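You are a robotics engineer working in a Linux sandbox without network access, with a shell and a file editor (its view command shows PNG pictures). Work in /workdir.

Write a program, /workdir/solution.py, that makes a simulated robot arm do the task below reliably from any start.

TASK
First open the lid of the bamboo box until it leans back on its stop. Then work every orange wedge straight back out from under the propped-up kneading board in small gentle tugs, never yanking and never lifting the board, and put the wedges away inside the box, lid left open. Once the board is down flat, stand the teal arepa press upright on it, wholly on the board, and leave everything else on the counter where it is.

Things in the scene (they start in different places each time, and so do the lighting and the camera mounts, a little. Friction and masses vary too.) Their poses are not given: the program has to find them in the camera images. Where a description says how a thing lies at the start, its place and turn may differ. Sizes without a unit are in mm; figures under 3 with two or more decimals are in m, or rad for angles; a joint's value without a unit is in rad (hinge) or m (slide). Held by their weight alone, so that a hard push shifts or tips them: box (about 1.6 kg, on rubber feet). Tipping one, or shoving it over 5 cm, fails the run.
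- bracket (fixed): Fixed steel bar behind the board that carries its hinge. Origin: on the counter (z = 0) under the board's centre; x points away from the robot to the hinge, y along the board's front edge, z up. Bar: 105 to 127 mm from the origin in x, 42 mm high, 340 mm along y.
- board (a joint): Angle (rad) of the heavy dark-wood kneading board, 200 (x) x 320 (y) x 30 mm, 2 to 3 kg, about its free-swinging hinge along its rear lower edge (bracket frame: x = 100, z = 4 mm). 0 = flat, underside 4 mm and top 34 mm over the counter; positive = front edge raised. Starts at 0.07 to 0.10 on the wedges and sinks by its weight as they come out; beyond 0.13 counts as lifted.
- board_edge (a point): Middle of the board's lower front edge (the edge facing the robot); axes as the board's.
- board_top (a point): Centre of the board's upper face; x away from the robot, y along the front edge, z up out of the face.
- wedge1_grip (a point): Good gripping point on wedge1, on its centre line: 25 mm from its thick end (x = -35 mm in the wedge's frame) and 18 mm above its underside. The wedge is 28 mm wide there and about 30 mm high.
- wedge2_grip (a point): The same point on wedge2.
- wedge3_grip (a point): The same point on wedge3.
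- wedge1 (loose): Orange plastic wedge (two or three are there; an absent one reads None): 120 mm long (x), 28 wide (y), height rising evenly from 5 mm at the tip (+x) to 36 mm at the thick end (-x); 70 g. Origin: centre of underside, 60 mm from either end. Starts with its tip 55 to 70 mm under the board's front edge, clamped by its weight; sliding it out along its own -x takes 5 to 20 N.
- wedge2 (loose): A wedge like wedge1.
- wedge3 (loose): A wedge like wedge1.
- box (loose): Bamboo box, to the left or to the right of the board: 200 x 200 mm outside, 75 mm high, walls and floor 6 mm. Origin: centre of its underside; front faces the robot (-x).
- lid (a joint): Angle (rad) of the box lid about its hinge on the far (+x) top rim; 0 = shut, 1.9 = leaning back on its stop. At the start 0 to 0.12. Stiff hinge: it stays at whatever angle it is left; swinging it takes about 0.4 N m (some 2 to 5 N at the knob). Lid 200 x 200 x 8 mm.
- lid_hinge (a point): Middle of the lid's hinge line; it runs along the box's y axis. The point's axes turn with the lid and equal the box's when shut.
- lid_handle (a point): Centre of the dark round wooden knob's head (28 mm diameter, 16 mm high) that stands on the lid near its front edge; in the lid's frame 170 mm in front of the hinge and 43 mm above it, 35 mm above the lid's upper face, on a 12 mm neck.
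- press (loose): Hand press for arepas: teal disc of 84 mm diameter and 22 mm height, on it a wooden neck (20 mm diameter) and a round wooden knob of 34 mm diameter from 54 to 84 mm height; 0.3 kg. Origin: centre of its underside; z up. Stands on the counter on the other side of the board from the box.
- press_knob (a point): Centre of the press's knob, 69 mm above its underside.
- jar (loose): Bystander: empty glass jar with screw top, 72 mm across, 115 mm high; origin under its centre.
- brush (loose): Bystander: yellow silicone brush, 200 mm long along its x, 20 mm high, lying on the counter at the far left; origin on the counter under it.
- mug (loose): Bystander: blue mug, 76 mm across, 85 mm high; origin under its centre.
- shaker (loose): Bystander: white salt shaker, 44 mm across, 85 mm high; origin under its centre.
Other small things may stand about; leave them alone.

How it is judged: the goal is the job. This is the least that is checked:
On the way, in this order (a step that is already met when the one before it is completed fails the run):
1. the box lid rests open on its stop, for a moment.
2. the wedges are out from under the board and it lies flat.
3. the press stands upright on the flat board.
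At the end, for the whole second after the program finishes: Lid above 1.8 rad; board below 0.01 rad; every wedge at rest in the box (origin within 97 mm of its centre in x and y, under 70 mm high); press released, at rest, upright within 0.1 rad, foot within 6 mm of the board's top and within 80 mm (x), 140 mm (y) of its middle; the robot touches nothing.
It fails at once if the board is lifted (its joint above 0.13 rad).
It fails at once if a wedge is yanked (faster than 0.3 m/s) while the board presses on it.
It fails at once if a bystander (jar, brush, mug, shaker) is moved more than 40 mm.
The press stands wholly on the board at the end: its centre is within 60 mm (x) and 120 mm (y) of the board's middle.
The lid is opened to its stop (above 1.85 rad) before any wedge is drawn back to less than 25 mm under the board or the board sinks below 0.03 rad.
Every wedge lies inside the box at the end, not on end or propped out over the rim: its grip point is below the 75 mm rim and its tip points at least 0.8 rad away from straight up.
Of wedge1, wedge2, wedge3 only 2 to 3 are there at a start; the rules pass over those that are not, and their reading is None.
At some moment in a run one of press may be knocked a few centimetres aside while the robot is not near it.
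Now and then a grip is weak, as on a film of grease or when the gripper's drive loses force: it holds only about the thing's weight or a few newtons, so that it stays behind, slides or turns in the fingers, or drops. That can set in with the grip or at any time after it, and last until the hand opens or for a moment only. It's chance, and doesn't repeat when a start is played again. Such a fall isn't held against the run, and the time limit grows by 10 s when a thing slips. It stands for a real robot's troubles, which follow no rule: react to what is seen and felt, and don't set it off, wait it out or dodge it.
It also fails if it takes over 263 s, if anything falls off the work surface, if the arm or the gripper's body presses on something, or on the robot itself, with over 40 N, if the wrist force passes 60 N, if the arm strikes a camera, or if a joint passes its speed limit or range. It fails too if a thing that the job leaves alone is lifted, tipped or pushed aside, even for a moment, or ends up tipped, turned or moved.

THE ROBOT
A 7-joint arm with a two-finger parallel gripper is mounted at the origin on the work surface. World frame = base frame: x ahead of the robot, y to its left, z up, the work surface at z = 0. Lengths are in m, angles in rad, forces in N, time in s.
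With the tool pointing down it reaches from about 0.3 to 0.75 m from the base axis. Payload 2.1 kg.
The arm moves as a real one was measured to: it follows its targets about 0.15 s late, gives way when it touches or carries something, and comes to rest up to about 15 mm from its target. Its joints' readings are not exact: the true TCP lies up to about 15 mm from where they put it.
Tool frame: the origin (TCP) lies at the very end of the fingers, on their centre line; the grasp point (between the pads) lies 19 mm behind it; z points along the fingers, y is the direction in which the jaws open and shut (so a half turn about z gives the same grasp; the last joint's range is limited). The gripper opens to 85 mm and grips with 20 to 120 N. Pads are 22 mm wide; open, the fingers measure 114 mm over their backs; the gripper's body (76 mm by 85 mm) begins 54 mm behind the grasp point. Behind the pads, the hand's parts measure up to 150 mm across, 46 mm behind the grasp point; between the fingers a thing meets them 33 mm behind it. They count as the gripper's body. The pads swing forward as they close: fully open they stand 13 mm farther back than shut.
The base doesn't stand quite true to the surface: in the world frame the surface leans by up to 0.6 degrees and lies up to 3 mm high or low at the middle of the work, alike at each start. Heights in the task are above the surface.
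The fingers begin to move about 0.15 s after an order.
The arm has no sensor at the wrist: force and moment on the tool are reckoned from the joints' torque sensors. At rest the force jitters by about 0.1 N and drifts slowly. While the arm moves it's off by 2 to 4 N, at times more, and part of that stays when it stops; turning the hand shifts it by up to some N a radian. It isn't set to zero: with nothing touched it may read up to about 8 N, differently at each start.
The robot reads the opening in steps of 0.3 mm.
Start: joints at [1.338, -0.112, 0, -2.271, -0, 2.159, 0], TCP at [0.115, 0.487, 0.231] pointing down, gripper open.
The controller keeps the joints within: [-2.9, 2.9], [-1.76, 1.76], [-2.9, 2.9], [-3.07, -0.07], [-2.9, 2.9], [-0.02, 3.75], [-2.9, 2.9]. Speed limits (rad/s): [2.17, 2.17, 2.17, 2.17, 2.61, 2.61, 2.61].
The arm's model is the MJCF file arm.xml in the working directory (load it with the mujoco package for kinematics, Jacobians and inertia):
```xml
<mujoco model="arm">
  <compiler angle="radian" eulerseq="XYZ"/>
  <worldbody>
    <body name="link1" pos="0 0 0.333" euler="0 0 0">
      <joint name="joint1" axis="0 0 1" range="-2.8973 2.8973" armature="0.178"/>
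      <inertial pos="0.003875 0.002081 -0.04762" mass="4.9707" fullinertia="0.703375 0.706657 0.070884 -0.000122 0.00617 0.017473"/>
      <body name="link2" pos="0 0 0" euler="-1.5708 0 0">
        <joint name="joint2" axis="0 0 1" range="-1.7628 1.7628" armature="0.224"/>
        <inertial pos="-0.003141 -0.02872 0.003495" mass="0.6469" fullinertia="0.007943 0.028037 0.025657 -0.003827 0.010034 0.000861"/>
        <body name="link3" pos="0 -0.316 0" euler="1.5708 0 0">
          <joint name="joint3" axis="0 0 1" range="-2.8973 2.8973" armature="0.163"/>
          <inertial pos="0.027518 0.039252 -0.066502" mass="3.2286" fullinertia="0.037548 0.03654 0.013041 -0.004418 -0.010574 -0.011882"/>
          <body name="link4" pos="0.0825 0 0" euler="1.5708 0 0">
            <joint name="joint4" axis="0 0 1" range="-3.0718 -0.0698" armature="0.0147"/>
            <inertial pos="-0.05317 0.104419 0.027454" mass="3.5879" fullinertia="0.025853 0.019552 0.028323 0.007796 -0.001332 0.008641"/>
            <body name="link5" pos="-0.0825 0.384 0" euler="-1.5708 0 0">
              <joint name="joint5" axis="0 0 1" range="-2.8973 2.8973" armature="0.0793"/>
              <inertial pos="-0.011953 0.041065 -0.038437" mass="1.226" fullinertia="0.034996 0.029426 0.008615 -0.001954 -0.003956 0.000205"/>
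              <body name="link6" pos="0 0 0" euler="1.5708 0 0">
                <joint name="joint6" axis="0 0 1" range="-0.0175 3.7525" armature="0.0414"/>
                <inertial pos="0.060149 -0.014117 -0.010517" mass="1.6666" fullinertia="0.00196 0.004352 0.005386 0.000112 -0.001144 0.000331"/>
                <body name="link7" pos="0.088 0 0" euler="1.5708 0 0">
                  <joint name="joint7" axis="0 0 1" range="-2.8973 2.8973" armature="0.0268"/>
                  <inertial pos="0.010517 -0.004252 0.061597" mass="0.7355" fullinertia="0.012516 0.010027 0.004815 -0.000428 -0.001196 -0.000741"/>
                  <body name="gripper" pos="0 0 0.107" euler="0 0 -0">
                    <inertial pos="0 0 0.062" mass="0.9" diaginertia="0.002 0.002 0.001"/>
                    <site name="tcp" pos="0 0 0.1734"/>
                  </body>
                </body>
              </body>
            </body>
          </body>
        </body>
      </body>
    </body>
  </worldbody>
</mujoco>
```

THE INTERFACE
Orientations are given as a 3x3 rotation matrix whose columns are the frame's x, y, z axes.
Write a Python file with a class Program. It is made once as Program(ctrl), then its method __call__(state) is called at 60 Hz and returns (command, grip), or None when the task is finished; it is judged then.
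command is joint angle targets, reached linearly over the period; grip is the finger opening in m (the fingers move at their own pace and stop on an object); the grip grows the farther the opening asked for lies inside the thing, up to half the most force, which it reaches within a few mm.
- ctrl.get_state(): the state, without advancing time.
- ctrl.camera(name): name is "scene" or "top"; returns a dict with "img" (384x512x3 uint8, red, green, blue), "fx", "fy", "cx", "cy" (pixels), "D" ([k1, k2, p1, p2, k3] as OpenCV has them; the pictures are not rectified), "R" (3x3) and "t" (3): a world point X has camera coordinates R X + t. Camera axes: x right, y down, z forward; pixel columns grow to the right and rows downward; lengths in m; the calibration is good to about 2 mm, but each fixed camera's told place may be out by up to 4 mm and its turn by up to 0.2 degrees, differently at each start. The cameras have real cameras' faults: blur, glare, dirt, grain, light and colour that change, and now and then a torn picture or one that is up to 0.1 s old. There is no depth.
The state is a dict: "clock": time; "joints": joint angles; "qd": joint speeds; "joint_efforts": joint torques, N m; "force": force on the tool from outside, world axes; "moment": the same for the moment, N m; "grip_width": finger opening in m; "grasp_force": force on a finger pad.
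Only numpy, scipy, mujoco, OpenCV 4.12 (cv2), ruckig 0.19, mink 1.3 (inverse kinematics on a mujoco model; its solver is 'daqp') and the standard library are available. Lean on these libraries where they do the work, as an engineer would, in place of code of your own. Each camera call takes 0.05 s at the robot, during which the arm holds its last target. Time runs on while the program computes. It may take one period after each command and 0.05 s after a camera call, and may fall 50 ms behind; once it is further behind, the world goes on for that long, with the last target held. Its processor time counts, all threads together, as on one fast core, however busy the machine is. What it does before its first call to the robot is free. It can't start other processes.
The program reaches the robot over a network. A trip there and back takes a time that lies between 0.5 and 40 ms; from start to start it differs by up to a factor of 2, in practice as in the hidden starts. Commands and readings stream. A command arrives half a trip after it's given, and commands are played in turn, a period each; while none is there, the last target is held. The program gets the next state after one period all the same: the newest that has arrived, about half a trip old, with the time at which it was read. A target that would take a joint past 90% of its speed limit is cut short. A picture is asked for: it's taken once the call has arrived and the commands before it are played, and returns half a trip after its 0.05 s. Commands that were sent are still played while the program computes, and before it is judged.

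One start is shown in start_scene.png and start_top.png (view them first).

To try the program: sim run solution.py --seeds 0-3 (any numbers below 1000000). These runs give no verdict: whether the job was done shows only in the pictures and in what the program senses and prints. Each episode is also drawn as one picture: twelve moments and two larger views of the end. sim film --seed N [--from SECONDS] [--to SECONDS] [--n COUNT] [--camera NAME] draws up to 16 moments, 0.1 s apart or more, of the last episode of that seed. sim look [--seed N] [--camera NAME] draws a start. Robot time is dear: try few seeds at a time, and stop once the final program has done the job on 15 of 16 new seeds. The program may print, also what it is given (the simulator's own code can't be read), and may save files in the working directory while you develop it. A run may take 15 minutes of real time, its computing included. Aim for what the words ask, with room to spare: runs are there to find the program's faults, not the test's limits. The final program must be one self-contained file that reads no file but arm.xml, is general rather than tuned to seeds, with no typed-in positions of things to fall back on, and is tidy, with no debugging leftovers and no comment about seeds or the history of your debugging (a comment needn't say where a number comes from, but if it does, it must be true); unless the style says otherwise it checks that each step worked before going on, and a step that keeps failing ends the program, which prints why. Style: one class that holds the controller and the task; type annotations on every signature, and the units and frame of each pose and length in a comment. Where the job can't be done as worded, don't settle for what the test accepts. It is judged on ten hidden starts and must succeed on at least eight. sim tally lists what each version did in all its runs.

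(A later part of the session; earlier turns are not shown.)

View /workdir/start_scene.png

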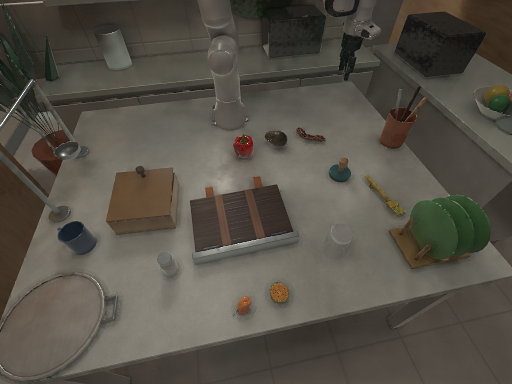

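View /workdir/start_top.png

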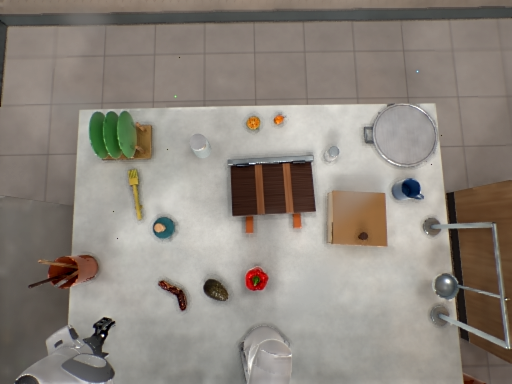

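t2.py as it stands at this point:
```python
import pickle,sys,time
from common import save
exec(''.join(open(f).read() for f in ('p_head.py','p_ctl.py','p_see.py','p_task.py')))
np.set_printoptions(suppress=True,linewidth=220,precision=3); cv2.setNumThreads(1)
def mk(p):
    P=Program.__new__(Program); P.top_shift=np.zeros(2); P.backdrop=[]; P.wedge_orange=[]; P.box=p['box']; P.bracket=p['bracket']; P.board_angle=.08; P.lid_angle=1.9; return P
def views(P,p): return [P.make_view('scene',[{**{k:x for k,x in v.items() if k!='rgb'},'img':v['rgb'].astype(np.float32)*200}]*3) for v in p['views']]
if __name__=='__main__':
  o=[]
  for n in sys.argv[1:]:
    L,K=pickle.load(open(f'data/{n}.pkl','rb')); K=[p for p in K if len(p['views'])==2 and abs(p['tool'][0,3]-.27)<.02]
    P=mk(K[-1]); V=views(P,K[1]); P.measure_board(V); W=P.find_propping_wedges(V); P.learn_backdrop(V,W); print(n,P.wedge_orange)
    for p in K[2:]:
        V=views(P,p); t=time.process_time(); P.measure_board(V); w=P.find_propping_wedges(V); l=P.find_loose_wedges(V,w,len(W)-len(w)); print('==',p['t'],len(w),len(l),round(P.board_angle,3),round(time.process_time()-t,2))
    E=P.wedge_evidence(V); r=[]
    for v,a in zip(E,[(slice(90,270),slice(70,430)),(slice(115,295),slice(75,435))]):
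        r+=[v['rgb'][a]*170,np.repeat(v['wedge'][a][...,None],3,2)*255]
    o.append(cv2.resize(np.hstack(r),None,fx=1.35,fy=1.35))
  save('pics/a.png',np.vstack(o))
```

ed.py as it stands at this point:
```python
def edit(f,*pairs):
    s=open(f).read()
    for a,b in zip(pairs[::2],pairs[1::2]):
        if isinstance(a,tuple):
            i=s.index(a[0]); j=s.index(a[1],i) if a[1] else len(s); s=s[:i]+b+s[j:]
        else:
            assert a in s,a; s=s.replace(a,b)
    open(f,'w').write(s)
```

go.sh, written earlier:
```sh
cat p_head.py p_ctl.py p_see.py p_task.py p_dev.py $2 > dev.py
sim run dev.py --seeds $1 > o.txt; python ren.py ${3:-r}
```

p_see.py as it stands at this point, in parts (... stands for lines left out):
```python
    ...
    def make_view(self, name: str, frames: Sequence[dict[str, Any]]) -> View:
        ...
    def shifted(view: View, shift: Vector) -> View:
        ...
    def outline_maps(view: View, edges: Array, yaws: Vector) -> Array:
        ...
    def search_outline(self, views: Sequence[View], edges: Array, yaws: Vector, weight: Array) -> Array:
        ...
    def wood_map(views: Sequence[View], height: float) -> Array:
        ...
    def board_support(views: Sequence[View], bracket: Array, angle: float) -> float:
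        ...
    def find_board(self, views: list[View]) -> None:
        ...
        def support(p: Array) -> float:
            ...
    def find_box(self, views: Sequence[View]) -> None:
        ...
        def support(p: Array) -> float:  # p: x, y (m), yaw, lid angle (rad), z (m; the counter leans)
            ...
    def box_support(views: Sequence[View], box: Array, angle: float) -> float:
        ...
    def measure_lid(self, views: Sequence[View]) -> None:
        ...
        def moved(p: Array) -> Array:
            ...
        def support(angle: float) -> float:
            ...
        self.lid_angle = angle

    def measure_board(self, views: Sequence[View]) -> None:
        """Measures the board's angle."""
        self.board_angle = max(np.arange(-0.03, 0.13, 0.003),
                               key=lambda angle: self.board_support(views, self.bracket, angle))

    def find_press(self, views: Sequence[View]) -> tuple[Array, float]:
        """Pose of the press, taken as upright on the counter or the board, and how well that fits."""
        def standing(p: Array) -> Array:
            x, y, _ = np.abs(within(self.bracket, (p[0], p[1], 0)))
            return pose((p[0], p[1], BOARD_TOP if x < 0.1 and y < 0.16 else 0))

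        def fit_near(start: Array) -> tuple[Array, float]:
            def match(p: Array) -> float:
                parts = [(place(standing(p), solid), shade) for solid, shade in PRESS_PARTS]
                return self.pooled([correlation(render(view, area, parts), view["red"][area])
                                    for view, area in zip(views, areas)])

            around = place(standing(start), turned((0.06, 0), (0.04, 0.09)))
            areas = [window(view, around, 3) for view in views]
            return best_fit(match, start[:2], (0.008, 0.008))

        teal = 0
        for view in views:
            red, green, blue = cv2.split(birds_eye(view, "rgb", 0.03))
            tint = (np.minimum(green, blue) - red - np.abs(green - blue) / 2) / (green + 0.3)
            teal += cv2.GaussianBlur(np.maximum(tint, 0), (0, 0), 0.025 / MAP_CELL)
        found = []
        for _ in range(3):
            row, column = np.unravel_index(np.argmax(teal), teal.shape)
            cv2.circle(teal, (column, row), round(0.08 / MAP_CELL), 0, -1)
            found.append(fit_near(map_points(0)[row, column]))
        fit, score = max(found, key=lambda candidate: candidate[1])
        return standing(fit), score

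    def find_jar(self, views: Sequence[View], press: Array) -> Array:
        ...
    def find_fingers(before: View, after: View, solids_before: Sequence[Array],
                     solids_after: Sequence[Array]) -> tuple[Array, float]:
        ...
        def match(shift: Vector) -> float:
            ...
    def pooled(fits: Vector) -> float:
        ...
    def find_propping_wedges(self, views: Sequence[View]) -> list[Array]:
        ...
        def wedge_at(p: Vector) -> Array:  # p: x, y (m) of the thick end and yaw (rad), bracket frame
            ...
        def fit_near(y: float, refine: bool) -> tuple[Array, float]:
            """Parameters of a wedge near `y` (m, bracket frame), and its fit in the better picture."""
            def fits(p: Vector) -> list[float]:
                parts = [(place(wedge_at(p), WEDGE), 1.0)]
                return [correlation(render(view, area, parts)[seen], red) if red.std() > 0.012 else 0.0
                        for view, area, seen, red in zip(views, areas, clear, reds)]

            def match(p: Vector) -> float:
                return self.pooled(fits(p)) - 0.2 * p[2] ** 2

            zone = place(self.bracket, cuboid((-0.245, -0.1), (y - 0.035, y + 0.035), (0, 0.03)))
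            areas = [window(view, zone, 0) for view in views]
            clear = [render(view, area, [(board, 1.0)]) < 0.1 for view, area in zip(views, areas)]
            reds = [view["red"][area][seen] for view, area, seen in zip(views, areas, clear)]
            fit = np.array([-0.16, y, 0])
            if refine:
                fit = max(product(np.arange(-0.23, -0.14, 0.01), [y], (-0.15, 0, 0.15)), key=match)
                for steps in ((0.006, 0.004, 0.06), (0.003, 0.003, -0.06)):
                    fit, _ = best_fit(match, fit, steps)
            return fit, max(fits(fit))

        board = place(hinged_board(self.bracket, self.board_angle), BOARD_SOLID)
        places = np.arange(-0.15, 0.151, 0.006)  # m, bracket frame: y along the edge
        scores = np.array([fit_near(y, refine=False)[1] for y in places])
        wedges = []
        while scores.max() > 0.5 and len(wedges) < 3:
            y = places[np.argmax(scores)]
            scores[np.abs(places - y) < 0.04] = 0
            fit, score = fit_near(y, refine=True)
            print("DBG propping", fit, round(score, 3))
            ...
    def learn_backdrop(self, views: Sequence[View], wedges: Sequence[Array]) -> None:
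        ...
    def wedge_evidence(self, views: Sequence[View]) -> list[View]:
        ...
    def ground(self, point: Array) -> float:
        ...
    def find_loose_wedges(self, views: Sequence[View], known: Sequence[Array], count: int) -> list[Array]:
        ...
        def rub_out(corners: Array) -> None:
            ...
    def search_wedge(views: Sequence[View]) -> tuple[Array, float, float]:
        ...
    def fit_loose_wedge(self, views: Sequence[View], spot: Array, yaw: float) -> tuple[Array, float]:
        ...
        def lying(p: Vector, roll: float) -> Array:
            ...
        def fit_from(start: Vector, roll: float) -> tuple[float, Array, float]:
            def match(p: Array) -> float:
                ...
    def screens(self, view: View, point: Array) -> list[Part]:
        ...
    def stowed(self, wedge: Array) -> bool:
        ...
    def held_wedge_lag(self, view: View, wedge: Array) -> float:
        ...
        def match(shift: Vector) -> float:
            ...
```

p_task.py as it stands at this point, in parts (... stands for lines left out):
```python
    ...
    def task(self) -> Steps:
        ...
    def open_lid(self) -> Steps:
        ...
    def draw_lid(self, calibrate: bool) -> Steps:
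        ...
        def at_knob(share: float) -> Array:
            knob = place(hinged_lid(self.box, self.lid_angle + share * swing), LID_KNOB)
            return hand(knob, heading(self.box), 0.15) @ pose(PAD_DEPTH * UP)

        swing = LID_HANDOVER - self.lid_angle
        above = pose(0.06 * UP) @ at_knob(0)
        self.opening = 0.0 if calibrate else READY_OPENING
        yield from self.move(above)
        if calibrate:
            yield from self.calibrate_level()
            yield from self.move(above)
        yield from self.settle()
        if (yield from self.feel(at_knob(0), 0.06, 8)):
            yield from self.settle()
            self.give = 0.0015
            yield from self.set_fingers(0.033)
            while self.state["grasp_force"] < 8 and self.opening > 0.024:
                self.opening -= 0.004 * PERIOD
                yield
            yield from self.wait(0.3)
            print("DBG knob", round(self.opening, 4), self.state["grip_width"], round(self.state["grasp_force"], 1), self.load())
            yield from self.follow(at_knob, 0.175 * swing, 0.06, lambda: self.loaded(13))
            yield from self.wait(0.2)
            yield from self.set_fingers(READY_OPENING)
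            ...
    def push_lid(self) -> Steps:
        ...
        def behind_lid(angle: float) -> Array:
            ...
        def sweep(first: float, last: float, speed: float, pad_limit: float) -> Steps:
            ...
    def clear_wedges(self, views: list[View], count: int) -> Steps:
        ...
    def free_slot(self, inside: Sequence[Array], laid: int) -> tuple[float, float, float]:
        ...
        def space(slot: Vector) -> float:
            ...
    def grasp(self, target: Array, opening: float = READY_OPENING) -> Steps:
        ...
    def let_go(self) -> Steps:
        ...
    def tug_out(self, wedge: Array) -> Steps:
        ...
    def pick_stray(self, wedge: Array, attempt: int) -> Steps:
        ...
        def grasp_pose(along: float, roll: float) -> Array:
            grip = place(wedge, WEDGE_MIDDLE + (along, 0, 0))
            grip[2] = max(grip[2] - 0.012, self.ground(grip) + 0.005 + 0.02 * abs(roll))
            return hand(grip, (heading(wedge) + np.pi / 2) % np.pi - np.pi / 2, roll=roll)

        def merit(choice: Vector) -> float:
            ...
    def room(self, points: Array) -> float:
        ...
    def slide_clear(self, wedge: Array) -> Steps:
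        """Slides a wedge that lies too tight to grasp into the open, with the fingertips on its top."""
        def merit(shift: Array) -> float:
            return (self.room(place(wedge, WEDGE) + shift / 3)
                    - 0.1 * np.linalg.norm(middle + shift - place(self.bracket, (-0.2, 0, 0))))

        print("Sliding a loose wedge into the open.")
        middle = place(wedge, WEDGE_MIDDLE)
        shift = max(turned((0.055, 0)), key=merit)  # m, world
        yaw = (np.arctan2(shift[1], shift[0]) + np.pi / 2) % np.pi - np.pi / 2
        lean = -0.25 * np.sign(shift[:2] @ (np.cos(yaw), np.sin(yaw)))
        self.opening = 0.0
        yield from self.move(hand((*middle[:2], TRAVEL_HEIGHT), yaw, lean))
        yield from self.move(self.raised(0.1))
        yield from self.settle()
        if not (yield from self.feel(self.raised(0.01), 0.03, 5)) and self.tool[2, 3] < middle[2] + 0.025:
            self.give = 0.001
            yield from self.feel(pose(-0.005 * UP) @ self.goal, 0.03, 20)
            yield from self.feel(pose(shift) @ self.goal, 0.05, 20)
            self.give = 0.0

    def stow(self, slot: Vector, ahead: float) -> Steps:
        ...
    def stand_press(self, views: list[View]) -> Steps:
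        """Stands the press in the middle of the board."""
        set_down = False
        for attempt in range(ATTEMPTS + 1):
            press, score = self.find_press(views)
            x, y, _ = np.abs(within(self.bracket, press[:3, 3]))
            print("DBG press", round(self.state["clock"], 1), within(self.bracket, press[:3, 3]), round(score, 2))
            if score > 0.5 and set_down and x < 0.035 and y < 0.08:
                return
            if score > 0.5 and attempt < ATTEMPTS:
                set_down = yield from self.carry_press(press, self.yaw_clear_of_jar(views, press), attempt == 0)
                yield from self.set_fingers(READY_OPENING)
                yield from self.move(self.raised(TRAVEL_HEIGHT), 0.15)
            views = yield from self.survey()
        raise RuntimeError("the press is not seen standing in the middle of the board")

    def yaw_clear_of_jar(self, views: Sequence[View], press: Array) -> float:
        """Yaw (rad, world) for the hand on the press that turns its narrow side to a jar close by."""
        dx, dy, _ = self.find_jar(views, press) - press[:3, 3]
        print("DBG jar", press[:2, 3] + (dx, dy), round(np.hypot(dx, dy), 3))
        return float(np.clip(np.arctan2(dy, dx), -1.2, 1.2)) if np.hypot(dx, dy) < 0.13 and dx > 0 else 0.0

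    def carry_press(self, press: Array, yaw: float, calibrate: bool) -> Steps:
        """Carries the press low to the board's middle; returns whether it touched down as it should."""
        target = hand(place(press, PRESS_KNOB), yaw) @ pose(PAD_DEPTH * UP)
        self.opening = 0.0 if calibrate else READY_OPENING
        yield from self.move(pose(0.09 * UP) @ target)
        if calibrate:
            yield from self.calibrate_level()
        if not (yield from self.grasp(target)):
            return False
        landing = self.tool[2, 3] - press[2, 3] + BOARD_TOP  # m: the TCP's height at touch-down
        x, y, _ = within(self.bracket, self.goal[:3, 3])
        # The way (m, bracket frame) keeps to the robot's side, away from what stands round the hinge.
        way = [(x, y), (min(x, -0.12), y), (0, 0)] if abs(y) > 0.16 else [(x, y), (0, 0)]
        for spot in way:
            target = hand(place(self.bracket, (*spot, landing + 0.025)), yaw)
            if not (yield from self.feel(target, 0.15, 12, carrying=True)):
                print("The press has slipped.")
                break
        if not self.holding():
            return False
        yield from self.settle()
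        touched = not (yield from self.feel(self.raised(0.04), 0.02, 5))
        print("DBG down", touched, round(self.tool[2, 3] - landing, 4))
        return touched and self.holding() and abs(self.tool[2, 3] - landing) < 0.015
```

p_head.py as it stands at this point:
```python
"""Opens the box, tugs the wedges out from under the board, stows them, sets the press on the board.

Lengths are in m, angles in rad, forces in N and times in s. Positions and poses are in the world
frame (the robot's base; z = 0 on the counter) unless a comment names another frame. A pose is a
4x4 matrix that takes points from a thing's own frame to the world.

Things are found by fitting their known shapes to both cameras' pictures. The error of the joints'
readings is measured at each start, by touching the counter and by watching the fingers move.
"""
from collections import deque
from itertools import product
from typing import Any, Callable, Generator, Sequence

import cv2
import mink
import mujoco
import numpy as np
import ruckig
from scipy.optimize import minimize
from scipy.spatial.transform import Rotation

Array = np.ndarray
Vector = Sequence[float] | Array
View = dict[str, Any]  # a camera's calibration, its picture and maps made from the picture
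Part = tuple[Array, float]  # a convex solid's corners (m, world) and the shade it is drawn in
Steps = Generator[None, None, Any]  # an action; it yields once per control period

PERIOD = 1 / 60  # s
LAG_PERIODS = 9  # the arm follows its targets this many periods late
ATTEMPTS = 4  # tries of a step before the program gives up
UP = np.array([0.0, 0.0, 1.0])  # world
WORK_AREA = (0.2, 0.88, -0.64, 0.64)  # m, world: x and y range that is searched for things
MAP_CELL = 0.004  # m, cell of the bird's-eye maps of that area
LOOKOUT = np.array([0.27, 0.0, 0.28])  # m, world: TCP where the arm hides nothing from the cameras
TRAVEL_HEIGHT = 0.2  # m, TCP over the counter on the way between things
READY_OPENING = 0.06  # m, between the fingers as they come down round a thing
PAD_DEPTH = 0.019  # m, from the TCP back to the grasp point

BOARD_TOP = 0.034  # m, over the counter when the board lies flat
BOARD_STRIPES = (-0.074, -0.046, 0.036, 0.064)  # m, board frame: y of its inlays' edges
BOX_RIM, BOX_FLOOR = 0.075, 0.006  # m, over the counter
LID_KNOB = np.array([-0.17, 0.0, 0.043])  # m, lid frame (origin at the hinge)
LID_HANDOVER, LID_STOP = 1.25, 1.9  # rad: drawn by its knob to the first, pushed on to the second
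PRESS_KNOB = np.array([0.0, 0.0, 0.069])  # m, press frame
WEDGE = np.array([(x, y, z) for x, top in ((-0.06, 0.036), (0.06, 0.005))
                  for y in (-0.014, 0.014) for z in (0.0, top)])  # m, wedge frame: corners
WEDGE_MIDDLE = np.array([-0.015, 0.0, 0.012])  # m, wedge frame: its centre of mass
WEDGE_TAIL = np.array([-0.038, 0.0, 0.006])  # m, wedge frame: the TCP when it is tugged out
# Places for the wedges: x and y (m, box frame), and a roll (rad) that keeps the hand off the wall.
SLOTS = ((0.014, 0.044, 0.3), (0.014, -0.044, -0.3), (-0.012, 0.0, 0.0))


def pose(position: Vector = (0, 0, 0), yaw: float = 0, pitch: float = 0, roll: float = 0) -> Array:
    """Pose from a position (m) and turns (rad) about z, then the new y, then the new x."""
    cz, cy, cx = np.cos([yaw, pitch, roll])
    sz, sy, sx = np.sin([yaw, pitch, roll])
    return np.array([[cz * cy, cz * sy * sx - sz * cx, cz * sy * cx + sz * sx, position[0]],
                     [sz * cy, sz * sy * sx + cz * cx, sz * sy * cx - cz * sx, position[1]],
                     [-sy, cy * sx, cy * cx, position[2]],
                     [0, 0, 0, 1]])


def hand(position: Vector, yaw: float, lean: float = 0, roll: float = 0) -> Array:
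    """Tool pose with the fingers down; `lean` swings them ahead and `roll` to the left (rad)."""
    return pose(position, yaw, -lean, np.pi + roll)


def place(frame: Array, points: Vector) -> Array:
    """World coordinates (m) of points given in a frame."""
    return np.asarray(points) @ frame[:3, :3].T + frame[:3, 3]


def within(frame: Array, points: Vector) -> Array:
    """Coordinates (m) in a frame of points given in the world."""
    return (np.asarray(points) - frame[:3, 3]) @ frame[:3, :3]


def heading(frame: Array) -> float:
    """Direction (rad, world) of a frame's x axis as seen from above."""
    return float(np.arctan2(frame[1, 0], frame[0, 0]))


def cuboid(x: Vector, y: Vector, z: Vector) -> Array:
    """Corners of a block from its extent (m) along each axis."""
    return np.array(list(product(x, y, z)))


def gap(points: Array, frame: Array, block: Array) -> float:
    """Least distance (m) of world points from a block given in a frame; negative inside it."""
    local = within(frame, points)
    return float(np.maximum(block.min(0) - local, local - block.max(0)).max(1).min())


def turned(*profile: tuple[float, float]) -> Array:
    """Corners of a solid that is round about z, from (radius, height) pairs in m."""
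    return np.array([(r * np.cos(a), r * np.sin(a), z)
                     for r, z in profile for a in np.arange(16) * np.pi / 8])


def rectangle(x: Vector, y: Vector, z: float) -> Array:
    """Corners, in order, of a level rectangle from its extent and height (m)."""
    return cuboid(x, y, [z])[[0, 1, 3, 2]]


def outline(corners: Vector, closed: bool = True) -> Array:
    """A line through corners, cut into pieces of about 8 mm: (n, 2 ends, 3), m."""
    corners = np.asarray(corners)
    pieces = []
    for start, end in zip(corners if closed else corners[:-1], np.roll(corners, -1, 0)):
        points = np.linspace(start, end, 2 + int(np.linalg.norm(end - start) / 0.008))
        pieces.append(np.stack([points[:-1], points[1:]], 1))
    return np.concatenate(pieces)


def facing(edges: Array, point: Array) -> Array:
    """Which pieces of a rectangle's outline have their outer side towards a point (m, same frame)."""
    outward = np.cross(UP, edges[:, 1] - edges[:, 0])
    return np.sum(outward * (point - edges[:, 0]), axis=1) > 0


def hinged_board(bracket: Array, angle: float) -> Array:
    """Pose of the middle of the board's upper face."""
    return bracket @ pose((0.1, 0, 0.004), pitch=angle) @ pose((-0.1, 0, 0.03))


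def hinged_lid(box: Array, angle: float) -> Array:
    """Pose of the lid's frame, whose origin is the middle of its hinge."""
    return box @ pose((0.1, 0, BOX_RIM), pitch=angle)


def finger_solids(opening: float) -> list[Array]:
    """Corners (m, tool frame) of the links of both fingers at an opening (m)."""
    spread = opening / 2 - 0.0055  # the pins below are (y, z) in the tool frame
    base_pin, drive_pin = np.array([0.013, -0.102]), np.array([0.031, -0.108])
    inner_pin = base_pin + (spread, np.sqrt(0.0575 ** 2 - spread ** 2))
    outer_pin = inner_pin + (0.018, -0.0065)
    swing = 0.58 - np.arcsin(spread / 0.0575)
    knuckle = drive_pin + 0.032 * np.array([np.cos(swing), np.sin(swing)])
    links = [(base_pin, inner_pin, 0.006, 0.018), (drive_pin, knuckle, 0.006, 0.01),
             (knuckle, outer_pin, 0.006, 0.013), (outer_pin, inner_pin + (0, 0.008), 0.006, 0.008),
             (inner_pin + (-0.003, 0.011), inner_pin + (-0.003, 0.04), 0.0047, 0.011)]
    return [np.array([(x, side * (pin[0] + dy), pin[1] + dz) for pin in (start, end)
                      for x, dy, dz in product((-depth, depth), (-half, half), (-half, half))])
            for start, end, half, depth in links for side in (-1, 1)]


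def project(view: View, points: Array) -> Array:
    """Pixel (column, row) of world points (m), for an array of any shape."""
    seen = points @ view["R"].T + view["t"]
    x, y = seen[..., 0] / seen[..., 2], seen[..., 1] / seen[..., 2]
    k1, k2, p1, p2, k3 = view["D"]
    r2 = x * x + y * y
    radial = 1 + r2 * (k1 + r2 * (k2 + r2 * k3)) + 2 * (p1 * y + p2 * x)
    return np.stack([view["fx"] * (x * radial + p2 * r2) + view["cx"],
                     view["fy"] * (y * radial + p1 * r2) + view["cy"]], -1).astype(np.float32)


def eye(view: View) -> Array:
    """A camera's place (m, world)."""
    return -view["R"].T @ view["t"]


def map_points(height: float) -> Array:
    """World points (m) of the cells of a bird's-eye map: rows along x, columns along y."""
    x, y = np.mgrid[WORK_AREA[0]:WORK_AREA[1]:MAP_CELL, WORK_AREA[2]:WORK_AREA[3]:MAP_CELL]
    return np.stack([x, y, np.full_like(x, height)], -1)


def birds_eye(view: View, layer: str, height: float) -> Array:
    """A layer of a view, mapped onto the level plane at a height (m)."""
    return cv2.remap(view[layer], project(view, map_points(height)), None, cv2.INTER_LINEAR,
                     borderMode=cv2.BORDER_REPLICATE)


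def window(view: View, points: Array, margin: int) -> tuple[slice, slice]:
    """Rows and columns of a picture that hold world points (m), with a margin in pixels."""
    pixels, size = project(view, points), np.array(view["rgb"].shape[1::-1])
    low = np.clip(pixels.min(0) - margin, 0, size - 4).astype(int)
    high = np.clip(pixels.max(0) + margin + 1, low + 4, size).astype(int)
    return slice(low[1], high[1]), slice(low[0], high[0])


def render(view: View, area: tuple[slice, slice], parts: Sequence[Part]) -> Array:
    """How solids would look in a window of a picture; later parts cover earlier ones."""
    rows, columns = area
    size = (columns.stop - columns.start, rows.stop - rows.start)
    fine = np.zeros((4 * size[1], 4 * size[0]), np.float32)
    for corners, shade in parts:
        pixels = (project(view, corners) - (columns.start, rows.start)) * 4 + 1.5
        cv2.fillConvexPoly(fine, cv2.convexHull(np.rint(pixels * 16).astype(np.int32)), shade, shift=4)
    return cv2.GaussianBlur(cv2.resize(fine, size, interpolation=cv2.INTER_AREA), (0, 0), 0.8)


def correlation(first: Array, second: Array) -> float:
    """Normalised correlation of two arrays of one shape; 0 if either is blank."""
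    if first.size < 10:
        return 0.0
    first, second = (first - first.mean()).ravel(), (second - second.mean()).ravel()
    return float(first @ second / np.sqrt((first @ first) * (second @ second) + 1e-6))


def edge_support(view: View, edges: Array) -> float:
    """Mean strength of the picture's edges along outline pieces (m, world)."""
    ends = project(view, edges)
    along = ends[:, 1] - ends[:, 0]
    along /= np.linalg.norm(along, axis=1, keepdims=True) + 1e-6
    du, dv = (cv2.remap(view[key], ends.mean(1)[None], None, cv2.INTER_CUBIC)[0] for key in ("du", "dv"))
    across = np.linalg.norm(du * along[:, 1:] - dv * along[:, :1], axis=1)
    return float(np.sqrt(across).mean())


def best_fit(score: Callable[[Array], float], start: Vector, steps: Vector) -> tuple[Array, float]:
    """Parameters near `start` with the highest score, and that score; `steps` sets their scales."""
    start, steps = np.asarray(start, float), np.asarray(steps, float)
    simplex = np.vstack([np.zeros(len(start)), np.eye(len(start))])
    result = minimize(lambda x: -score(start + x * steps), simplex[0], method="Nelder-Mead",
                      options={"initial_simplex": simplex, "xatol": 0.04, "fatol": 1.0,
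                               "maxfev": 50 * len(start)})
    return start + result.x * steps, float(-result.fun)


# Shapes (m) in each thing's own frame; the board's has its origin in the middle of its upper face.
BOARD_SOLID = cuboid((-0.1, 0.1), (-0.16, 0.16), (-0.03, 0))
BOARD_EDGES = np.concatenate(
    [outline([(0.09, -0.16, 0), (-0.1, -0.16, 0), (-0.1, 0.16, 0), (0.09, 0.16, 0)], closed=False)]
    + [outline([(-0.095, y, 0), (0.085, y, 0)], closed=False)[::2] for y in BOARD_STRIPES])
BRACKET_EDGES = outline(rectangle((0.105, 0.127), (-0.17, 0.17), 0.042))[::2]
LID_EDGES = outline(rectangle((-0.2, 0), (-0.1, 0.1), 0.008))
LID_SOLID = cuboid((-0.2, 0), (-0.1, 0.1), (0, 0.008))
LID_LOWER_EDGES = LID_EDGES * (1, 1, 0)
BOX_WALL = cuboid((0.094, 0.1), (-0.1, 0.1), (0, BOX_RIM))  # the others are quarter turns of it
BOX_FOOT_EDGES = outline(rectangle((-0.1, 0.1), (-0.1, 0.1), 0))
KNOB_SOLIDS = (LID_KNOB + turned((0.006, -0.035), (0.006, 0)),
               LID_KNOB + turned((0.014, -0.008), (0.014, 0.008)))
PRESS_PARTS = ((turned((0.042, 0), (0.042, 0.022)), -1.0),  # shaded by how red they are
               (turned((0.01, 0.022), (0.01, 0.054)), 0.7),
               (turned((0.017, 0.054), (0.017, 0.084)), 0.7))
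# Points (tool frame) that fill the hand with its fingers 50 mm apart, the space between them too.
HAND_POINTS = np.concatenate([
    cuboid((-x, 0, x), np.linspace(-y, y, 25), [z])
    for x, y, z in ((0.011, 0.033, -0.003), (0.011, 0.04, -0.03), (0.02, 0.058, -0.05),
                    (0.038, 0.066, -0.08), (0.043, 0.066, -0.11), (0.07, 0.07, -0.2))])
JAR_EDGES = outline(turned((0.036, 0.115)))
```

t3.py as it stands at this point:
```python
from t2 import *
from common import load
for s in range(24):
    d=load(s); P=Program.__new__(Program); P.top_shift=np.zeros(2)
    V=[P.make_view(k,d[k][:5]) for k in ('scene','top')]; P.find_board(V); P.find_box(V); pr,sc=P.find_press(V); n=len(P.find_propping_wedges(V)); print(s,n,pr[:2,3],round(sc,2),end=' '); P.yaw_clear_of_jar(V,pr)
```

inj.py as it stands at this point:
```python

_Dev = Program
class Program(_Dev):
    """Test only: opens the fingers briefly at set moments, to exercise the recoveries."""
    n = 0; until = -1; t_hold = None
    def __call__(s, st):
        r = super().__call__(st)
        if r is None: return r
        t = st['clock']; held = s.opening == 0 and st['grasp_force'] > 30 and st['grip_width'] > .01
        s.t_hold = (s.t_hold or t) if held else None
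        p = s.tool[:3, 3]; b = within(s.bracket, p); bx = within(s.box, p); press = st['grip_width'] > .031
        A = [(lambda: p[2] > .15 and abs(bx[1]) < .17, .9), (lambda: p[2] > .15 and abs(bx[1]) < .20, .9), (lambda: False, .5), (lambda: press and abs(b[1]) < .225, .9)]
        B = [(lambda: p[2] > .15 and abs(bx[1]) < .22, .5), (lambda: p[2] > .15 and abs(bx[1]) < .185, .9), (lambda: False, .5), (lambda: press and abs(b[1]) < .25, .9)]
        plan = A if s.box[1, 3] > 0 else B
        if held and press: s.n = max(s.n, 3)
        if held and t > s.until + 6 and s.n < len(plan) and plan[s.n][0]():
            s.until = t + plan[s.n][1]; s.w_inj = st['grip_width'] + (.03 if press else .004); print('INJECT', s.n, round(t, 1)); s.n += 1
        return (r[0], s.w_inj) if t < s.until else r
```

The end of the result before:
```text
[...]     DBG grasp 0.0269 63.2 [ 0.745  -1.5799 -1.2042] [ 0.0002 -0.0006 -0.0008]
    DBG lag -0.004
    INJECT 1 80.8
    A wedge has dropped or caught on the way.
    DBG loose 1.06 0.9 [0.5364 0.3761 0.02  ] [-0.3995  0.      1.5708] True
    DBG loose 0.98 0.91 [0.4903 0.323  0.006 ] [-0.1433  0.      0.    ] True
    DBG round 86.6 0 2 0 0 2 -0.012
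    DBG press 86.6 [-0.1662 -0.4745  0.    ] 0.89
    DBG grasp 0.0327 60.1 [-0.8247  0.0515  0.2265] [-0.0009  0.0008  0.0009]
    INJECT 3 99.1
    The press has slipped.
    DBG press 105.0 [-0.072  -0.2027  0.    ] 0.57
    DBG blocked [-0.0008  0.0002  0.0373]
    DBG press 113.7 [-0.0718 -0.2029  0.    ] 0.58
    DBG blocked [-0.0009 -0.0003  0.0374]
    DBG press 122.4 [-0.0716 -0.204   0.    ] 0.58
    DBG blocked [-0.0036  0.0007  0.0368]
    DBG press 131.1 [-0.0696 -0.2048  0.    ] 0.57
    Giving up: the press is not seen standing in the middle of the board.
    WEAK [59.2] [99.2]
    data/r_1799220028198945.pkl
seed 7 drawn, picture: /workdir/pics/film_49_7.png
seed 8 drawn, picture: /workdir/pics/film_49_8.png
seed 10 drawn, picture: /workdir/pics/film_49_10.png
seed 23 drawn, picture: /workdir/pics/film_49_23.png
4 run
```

```bash
cd /workdir; python - <<'E'
from t2 import *
o=[]
for n,t in (('i23',105),('i8',131),('i7',147)):
    L,K=pickle.load(open(f'data/{n}.pkl','rb')); p=min((p for p in K if len(p['views'])==2),key=lambda p:abs(p['t']-t)); P=mk(p); V=views(P,p); c=P.find_press(V)[0][:3,3]
    for cc in (c,P.box[:3,3]):
      for v in V:
        u=project(v,cc).astype(int); o.append(cv2.resize(v['rgb'][u[1]-40:u[1]+40,u[0]-40:u[0]+40]*180,None,fx=5,fy=5,interpolation=cv2.INTER_CUBIC))
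save('pics/a.png',np.vstack([np.hstack(o[i:i+4]) for i in (0,4,8)]))
E
```

View /workdir/pics/a.png

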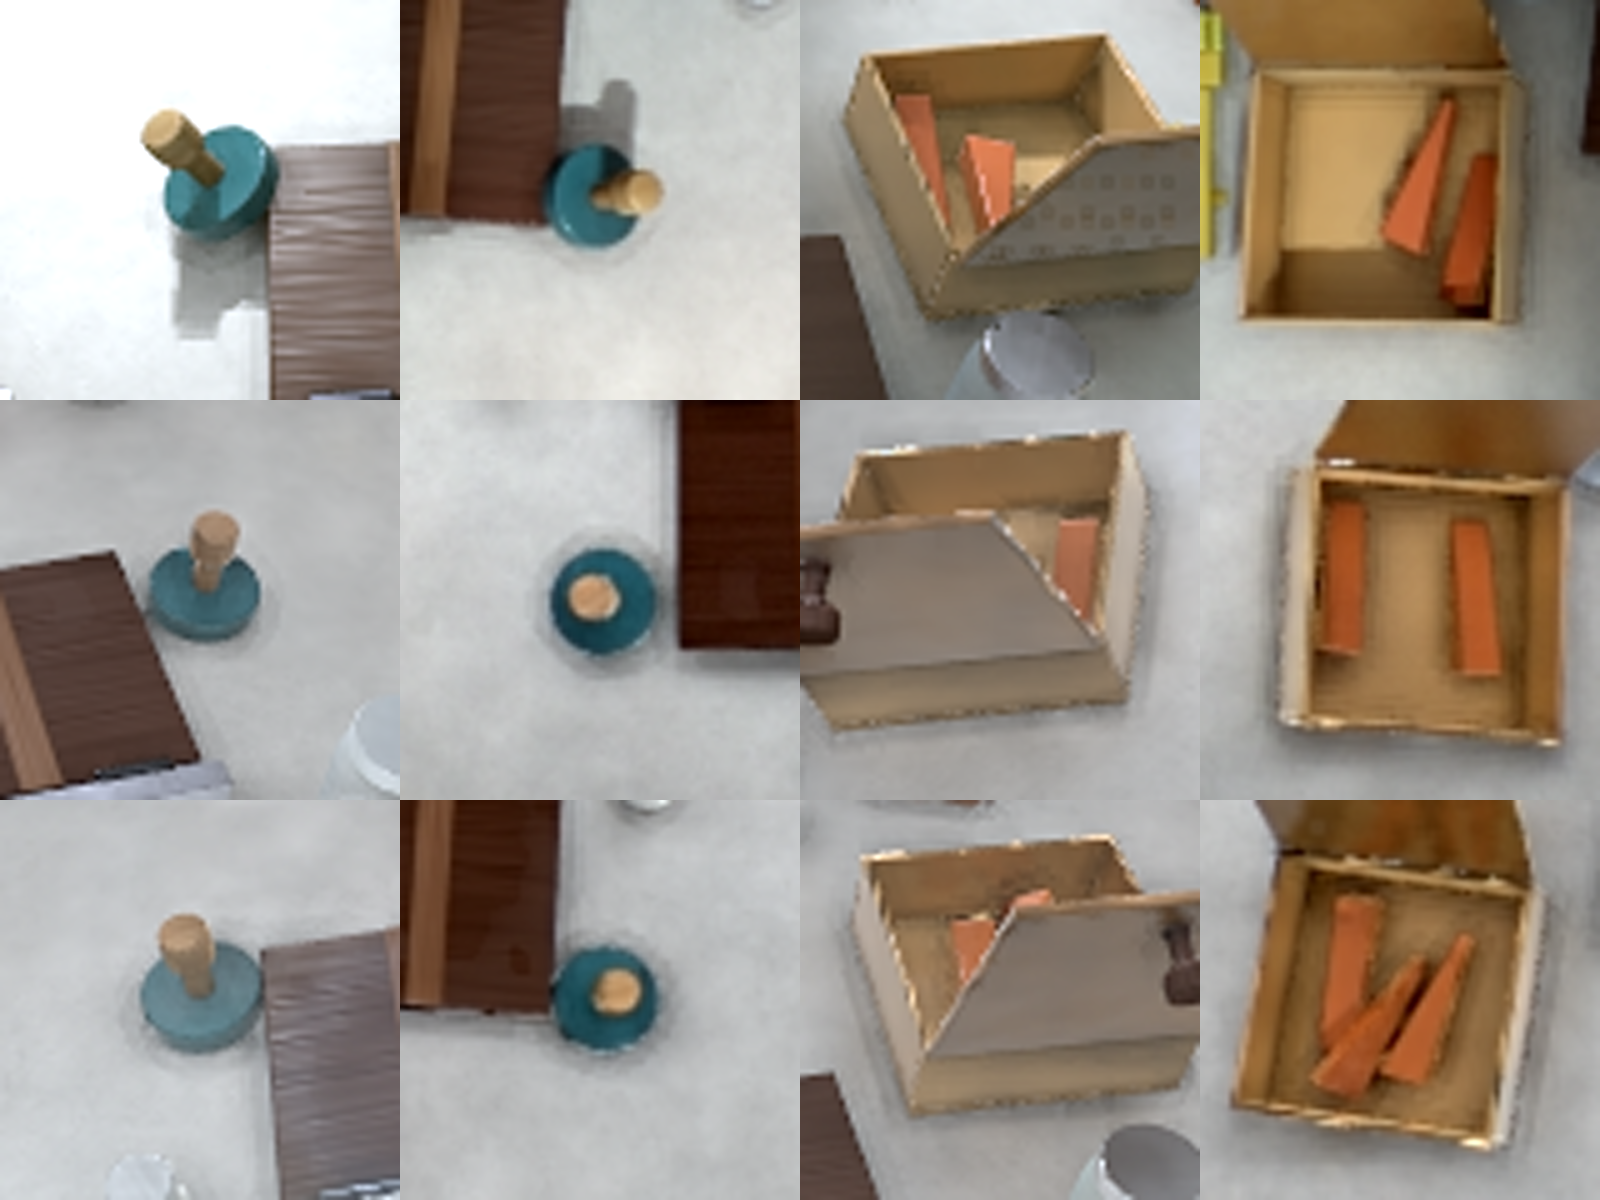

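```bash
cd /workdir; python - <<'E'
from ed import edit
edit('p_see.py',('    def find_press','        teal = 0'),'''    def find_press(self, views: Sequence[View]) -> tuple[Array, float]:
        """Pose of the press, upright or leaning on the board's edge, and how well that fits."""
        def standing(p: Vector) -> Array:
            """p: x, y (m, world) and, if it leans, its pitch and roll (rad)."""
            x, y, _ = np.abs(within(self.bracket, (p[0], p[1], 0)))
            floor = BOARD_TOP if x < 0.1 and y < 0.16 and len(p) == 2 else 0
            press = pose((p[0], p[1], 0), 0, *p[2:])
            return pose((floor - place(press, PRESS_PARTS[0][0])[:, 2].min()) * UP) @ press

        def fit_from(start: Vector) -> tuple[Array, float]:
            def match(p: Array) -> float:
                parts = [(place(standing(p), solid), shade) for solid, shade in PRESS_PARTS]
                return self.pooled([correlation(render(view, area, [(board, 0.5), *parts]), view["red"][area])
                                    for view, area in zip(views, areas)])

            around = place(standing(start[:2]), turned((0.06, 0), (0.05, 0.09)))
            areas = [window(view, around, 3) for view in views]
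            return best_fit(match, start, (0.008, 0.008, 0.2, 0.2)[:len(start)])

        board = place(hinged_board(self.bracket, 0), BOARD_SOLID)
''',"fit_near(map_points(0)[row, column])","fit_from(map_points(0)[row, column, :2])",
'''        return standing(fit), score
''','''        if gap(standing(fit)[None, :3, 3], hinged_board(self.bracket, 0), BOARD_SOLID) < 0.06 and score < 0.85:
            leaning = max((fit_from((*fit, *tilt)) for tilt in ((0, 0.4), (0, -0.4), (-0.4, 0))),
                          key=lambda candidate: candidate[1])
            if leaning[1] > score + 0.08:
                fit, score = leaning
        return standing(fit), score
''')
edit('p_task.py',('            if score > 0.5 and set_down','                yield from self.set_fingers(READY'),'''            if score > 0.5 and set_down and press[2, 2] > 0.99 and x < 0.035 and y < 0.08:
                return
            if score > 0.5 and attempt < ATTEMPTS:
                set_down = yield from self.carry_press(press, self.press_yaw(views, press), attempt == 0)
''',
('    def yaw_clear_of_jar','        dx, dy'),'''    def press_yaw(self, views: Sequence[View], press: Array) -> float:
        """Hand's yaw (rad, world) on the press: its narrow side to where that leans, or to a near jar."""
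        if press[2, 2] < 0.99:
            return ahead_of_robot(np.arctan2(press[1, 2], press[0, 2]))
''',
"        target = hand(place(press, PRESS_KNOB), yaw) @ pose(PAD_DEPTH * UP)","        target = press @ hand(PRESS_KNOB, yaw) @ pose(PAD_DEPTH * UP)",
"        landing = self.tool[2, 3] - press[2, 3] + BOARD_TOP","        landing = within(press, self.tool[:3, 3])[2] + BOARD_TOP",
"(heading(wedge) + np.pi / 2) % np.pi - np.pi / 2","ahead_of_robot(heading(wedge))",
"(np.arctan2(shift[1], shift[0]) + np.pi / 2) % np.pi - np.pi / 2","ahead_of_robot(np.arctan2(shift[1], shift[0]))")
edit('p_head.py','def cuboid','''def ahead_of_robot(yaw: float) -> float:
    """A direction (rad, world) or its opposite, whichever points ahead."""
    return (yaw + np.pi / 2) % np.pi - np.pi / 2


def cuboid''')
edit('t3.py','yaw_clear_of_jar','press_yaw','pr[:2,3]','pr[:2,3],pr[2,2]')
edit('inj.py',('        A = [','        plan ='),'''        A = [(lambda: p[2] > .15 and abs(bx[1]) < .215, .6), (lambda: False, .9), (lambda: False, .5), (lambda: press and abs(b[1]) < .22, .9)]
        B = [(lambda: p[2] > .15 and abs(bx[1]) < .205, .6), (lambda: False, .9), (lambda: False, .5), (lambda: press and abs(b[1]) < .215, .9)]
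''',"press = st['grip_width'] > .031","press = st['grip_width'] > .031 and b[1] * s.box[1, 3] < 0")
E
python t3.py | grep -v propping | cut -c1-36 | paste - - - -;  python - <<'E'
from t2 import *
for n,t in (('i23',105),('i8',131),('i7',147),('i7',170),('r21',170),('r11',170),('r14',124),('r22',120)):
    L,K=pickle.load(open(f'data/{n}.pkl','rb')); p=min((p for p in K if len(p['views'])==2),key=lambda p:abs(p['t']-t)); P=mk(p); c,s=P.find_press(views(P,p)); print(n,c[:3,3],c[:3,2],s)
E
sh go.sh 8,23,20 inj.py i | grep -v -e 'DBG cal' -e 'DBG propping' -e 'DBG knob' -e 'DBG jar' -e 'DBG lid' -e 'DBG push'
```

```text
0 2 [ 0.439 -0.376] 1.0 0.95 DBG jar	1 3 [ 0.56  -0.264] 1.0 0.97 DBG jar	2 2 [ 0.5   -0.251] 1.0 0.96 DBG jar	3 3 [ 0.514 -0.45 ] 1.0 0.95 DBG jar
4 3 [ 0.541 -0.257] 1.0 0.96 DBG jar	5 3 [ 0.587 -0.374] 1.0 0.95 DBG jar	6 3 [0.429 0.391] 1.0 0.93 DBG jar [	7 3 [ 0.484 -0.397] 1.0 0.96 DBG jar
8 2 [0.532 0.385] 1.0 0.94 DBG jar [	9 3 [ 0.467 -0.285] 1.0 0.96 DBG jar	10 2 [0.47  0.405] 1.0 0.95 DBG jar 	11 3 [0.508 0.392] 1.0 0.93 DBG jar 
12 2 [ 0.62  -0.228] 1.0 0.97 DBG ja	13 3 [ 0.637 -0.263] 1.0 0.95 DBG ja	14 3 [0.622 0.309] 1.0 0.89 DBG jar 	15 2 [0.633 0.335] 1.0 0.86 DBG jar 
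16 3 [ 0.578 -0.313] 1.0 0.95 DBG ja	17 2 [ 0.567 -0.36 ] 1.0 0.96 DBG ja	18 3 [0.472 0.388] 1.0 0.88 DBG jar 	19 3 [0.596 0.332] 1.0 0.94 DBG jar 
20 2 [0.496 0.235] 1.0 0.97 DBG jar 	21 2 [ 0.635 -0.295] 1.0 0.94 DBG ja	22 3 [ 0.662 -0.242] 1.0 0.85 DBG ja	23 2 [ 0.504 -0.387] 1.0 0.93 DBG ja
i23 [ 0.556 -0.109  0.02 ] [-0.021 -0.478  0.878] 0.9368791999086165
i8 [0.5   0.203 0.   ] [0. 0. 1.] 0.9562464177369526
i7 [ 0.528 -0.204  0.   ] [0. 0. 1.] 0.9559089720922669
i7 [ 0.619 -0.004  0.034] [0. 0. 1.] 0.9641908661656954
r21 [0.667 0.038 0.034] [0. 0. 1.] 0.8458918960685485
r11 [ 0.617 -0.042  0.034] [0. 0. 1.] 0.8325155006955656
r14 [0.633 0.262 0.   ] [0. 0. 1.] 0.850827030036817
r22 [ 0.662 -0.242  0.   ] [0. 0. 1.] 0.8537259643650335
seed 8: ran (154.57 s, 3.67 s of it while the program computed)
  peaks (forces smoothed over 0.04 s; joint_speed as a share of its limit): {'wrist_N': 13.73, 'joint_speed': 0.54}
  printed:
    DBG round 46.2 2 0 0 0 0 0.057
    DBG grasp 0.0269 59.9 [ 0.6475 -0.6607 -1.1584] [0.001  0.0001 0.0016]
    DBG lag -0.002
    INJECT 0 61.5
    A wedge has dropped or caught on the way.
    DBG round 66.7 2 0 0 0 1 0.057
    DBG grasp 0.0269 61.5 [ 0.5687  0.5505 -2.0476] [-0.0004 -0.0001  0.0002]
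    DBG lag -0.004
    DBG stow -0.001 0.0275 25.2
    DBG loose 0.99 0.87 [ 0.4672 -0.3446  0.006 ] [-0.0367  0.      0.    ] True
    DBG round 91.0 1 1 0 1 1 0.018
    DBG grasp 0.0269 59.6 [ 0.9043 -1.4978 -1.5666] [ 0.     -0.0003  0.0007]
    DBG lag -0.002
    DBG stow -0.0025 0.0269 59.4
    DBG loose 1.01 0.74 [ 0.4619 -0.4439  0.006 ] [-0.0586  0.      0.    ] True
    DBG loose 0.99 0.87 [ 0.4675 -0.3446  0.006 ] [-0.0382  0.      0.    ] True
    DBG round 114.4 0 2 0 2 1 -0.021
    DBG press 114.4 [0.0037 0.4345 0.    ] 0.93
    DBG grasp 0.0327 59.9 [ 1.329  -0.2567 -0.8274] [ 0.     -0.0004  0.0005]
    INJECT 3 129.4
    The press has slipped.
    DBG press 135.1 [-0.0454  0.2112  0.    ] 0.96
    DBG grasp 0.0327 60.2 [ 0.7244 -0.1949  0.865 ] [ 0.002   0.0004 -0.0011]
    DBG down True -0.0009
    DBG press 152.8 [-0.0014  0.0019  0.034 ] 0.96
    Done: lid on its stop, wedges in the box, press on the flat board.
    WEAK [61.8] [85.9]
    data/r_1799220351401991.pkl
seed 23: ran (145.7 s, 4.24 s of it while the program computed)
  peaks (forces smoothed over 0.04 s; joint_speed as a share of its limit): {'wrist_N': 10.61, 'joint_speed': 0.73}
  printed:
    DBG round 43.7 2 0 0 0 0 0.072
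    DBG grasp 0.0272 60.1 [-1.0732  0.3074 -2.523 ] [ 0.001   0.0002 -0.0007]
    DBG lag -0.002
    INJECT 0 57.8
    A wedge has dropped or caught on the way.
    DBG loose 0.87 0.96 [0.4724 0.2201 0.    ] [0.0542 0.     0.    ] False
    DBG round 62.6 1 0 1 0 0 0.072
    DBG room 0.016375756090535515 [-0.0081  0.1492 -0.9888]
    Picking up a loose wedge.
    DBG grasp 0.0283 56.9 [ 0.0952  1.2021 -0.5831] [-0.0006 -0.      0.0011]
    DBG stow -0.0026 0.0283 56.9
    DBG loose 1.21 0.88 [0.5237 0.4344 0.006 ] [0.0239 0.     0.    ] True
    DBG round 81.9 1 1 0 1 0 0.072
    DBG grasp 0.0269 63.3 [ 0.9492 -0.6682 -3.4845] [ 0.0002 -0.0003 -0.0016]
    DBG lag -0.004
    DBG stow -0.0026 0.0269 63.5
    DBG loose 1.24 0.88 [0.5236 0.4342 0.006 ] [0.0176 0.     0.    ] True
    DBG loose 1.15 0.9 [0.5228 0.3422 0.006 ] [0.0353 0.     0.    ] True
    DBG round 107.7 0 2 0 2 0 -0.012
    DBG press 107.7 [-0.1662 -0.4745  0.    ] 0.89
    DBG grasp 0.0327 60.0 [-0.5722  0.1087  0.5663] [-0.0009  0.0008  0.0009]
    INJECT 3 120.2
    The press has slipped.
    DBG press 126.2 [-0.0698 -0.1925  0.0193] 0.93
    DBG grasp 0.0327 59.3 [ 0.4027 -0.5519  0.9885] [ 0.0017 -0.0013 -0.0013]
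    DBG down True 0.0055
    DBG press 143.8 [-0.0015 -0.0009  0.034 ] 0.93
    Done: lid on its stop, wedges in the box, press on the flat board.
    WEAK [58.0] [58.6]
    data/r_1799220332528556.pkl
seed 20: ran (147.52 s, 4.33 s of it while the program computed)
  peaks (forces smoothed over 0.04 s; joint_speed as a share of its limit): {'wrist_N': 11.0, 'joint_speed': 0.72}
  printed:
    DBG round 44.6 2 0 0 0 0 0.063
    DBG grasp 0.0269 60.9 [ 0.101  -2.1252 -2.7686] [-0.      0.     -0.0007]
    DBG lag -0.004
    INJECT 0 60.7
    A wedge has dropped or caught on the way.
    DBG loose 0.94 0.96 [ 0.487 -0.089  0.014] [-1.053   0.     -1.5708] False
    DBG round 65.8 1 0 1 0 1 0.06
    DBG room 0.008786369873823228 [-0. -0. -1.]
    Picking up a loose wedge.
    DBG grasp 0.0309 58.1 [-1.4989  0.7253 -0.0075] [ 0.0018 -0.0003  0.0007]
    DBG stow -0.0027 0.0309 58.3
    DBG loose 0.88 0.84 [ 0.4841 -0.35    0.02  ] [ 0.0749  0.     -1.5708] True
    DBG loose 0.15 0.41 [0.2211 0.3296 0.014 ] [ 1.0378  0.     -1.5708] False
    DBG round 84.9 1 1 0 1 0 0.06
    DBG grasp 0.0272 61.0 [ 0.9101  0.2443 -2.1045] [-0.0003  0.0005 -0.0005]
    DBG lag -0.002
    DBG stow -0.0025 0.0272 60.8
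    DBG loose 1.01 0.8 [ 0.4814 -0.4279  0.006 ] [0.0504 0.     0.    ] True
    DBG loose 0.91 0.85 [ 0.4851 -0.3507  0.02  ] [ 0.062   0.     -1.5708] True
    DBG round 110.7 0 2 0 2 0 -0.015
    DBG press 110.7 [-0.1385  0.2738  0.    ] 0.97
    DBG grasp 0.0327 59.9 [-1.0813  0.2827 -0.4635] [-0.0009 -0.0004  0.0001]
    INJECT 3 122.2
    The press has slipped.
    DBG press 128.1 [-0.0958  0.2149  0.    ] 0.97
    DBG grasp 0.0327 60.1 [-0.7751 -0.1528  0.1603] [ 0.002   0.0004 -0.001 ]
    DBG down True -0.0002
    DBG press 145.8 [0.    0.002 0.034] 0.93
    Done: lid on its stop, wedges in the box, press on the flat board.
    WEAK [60.9] [61.4]
    data/r_1799220337362528.pkl
seed 8 drawn, picture: /workdir/pics/film_52_8.png
seed 20 drawn, picture: /workdir/pics/film_52_20.png
seed 23 drawn, picture: /workdir/pics/film_52_23.png
3 run
```

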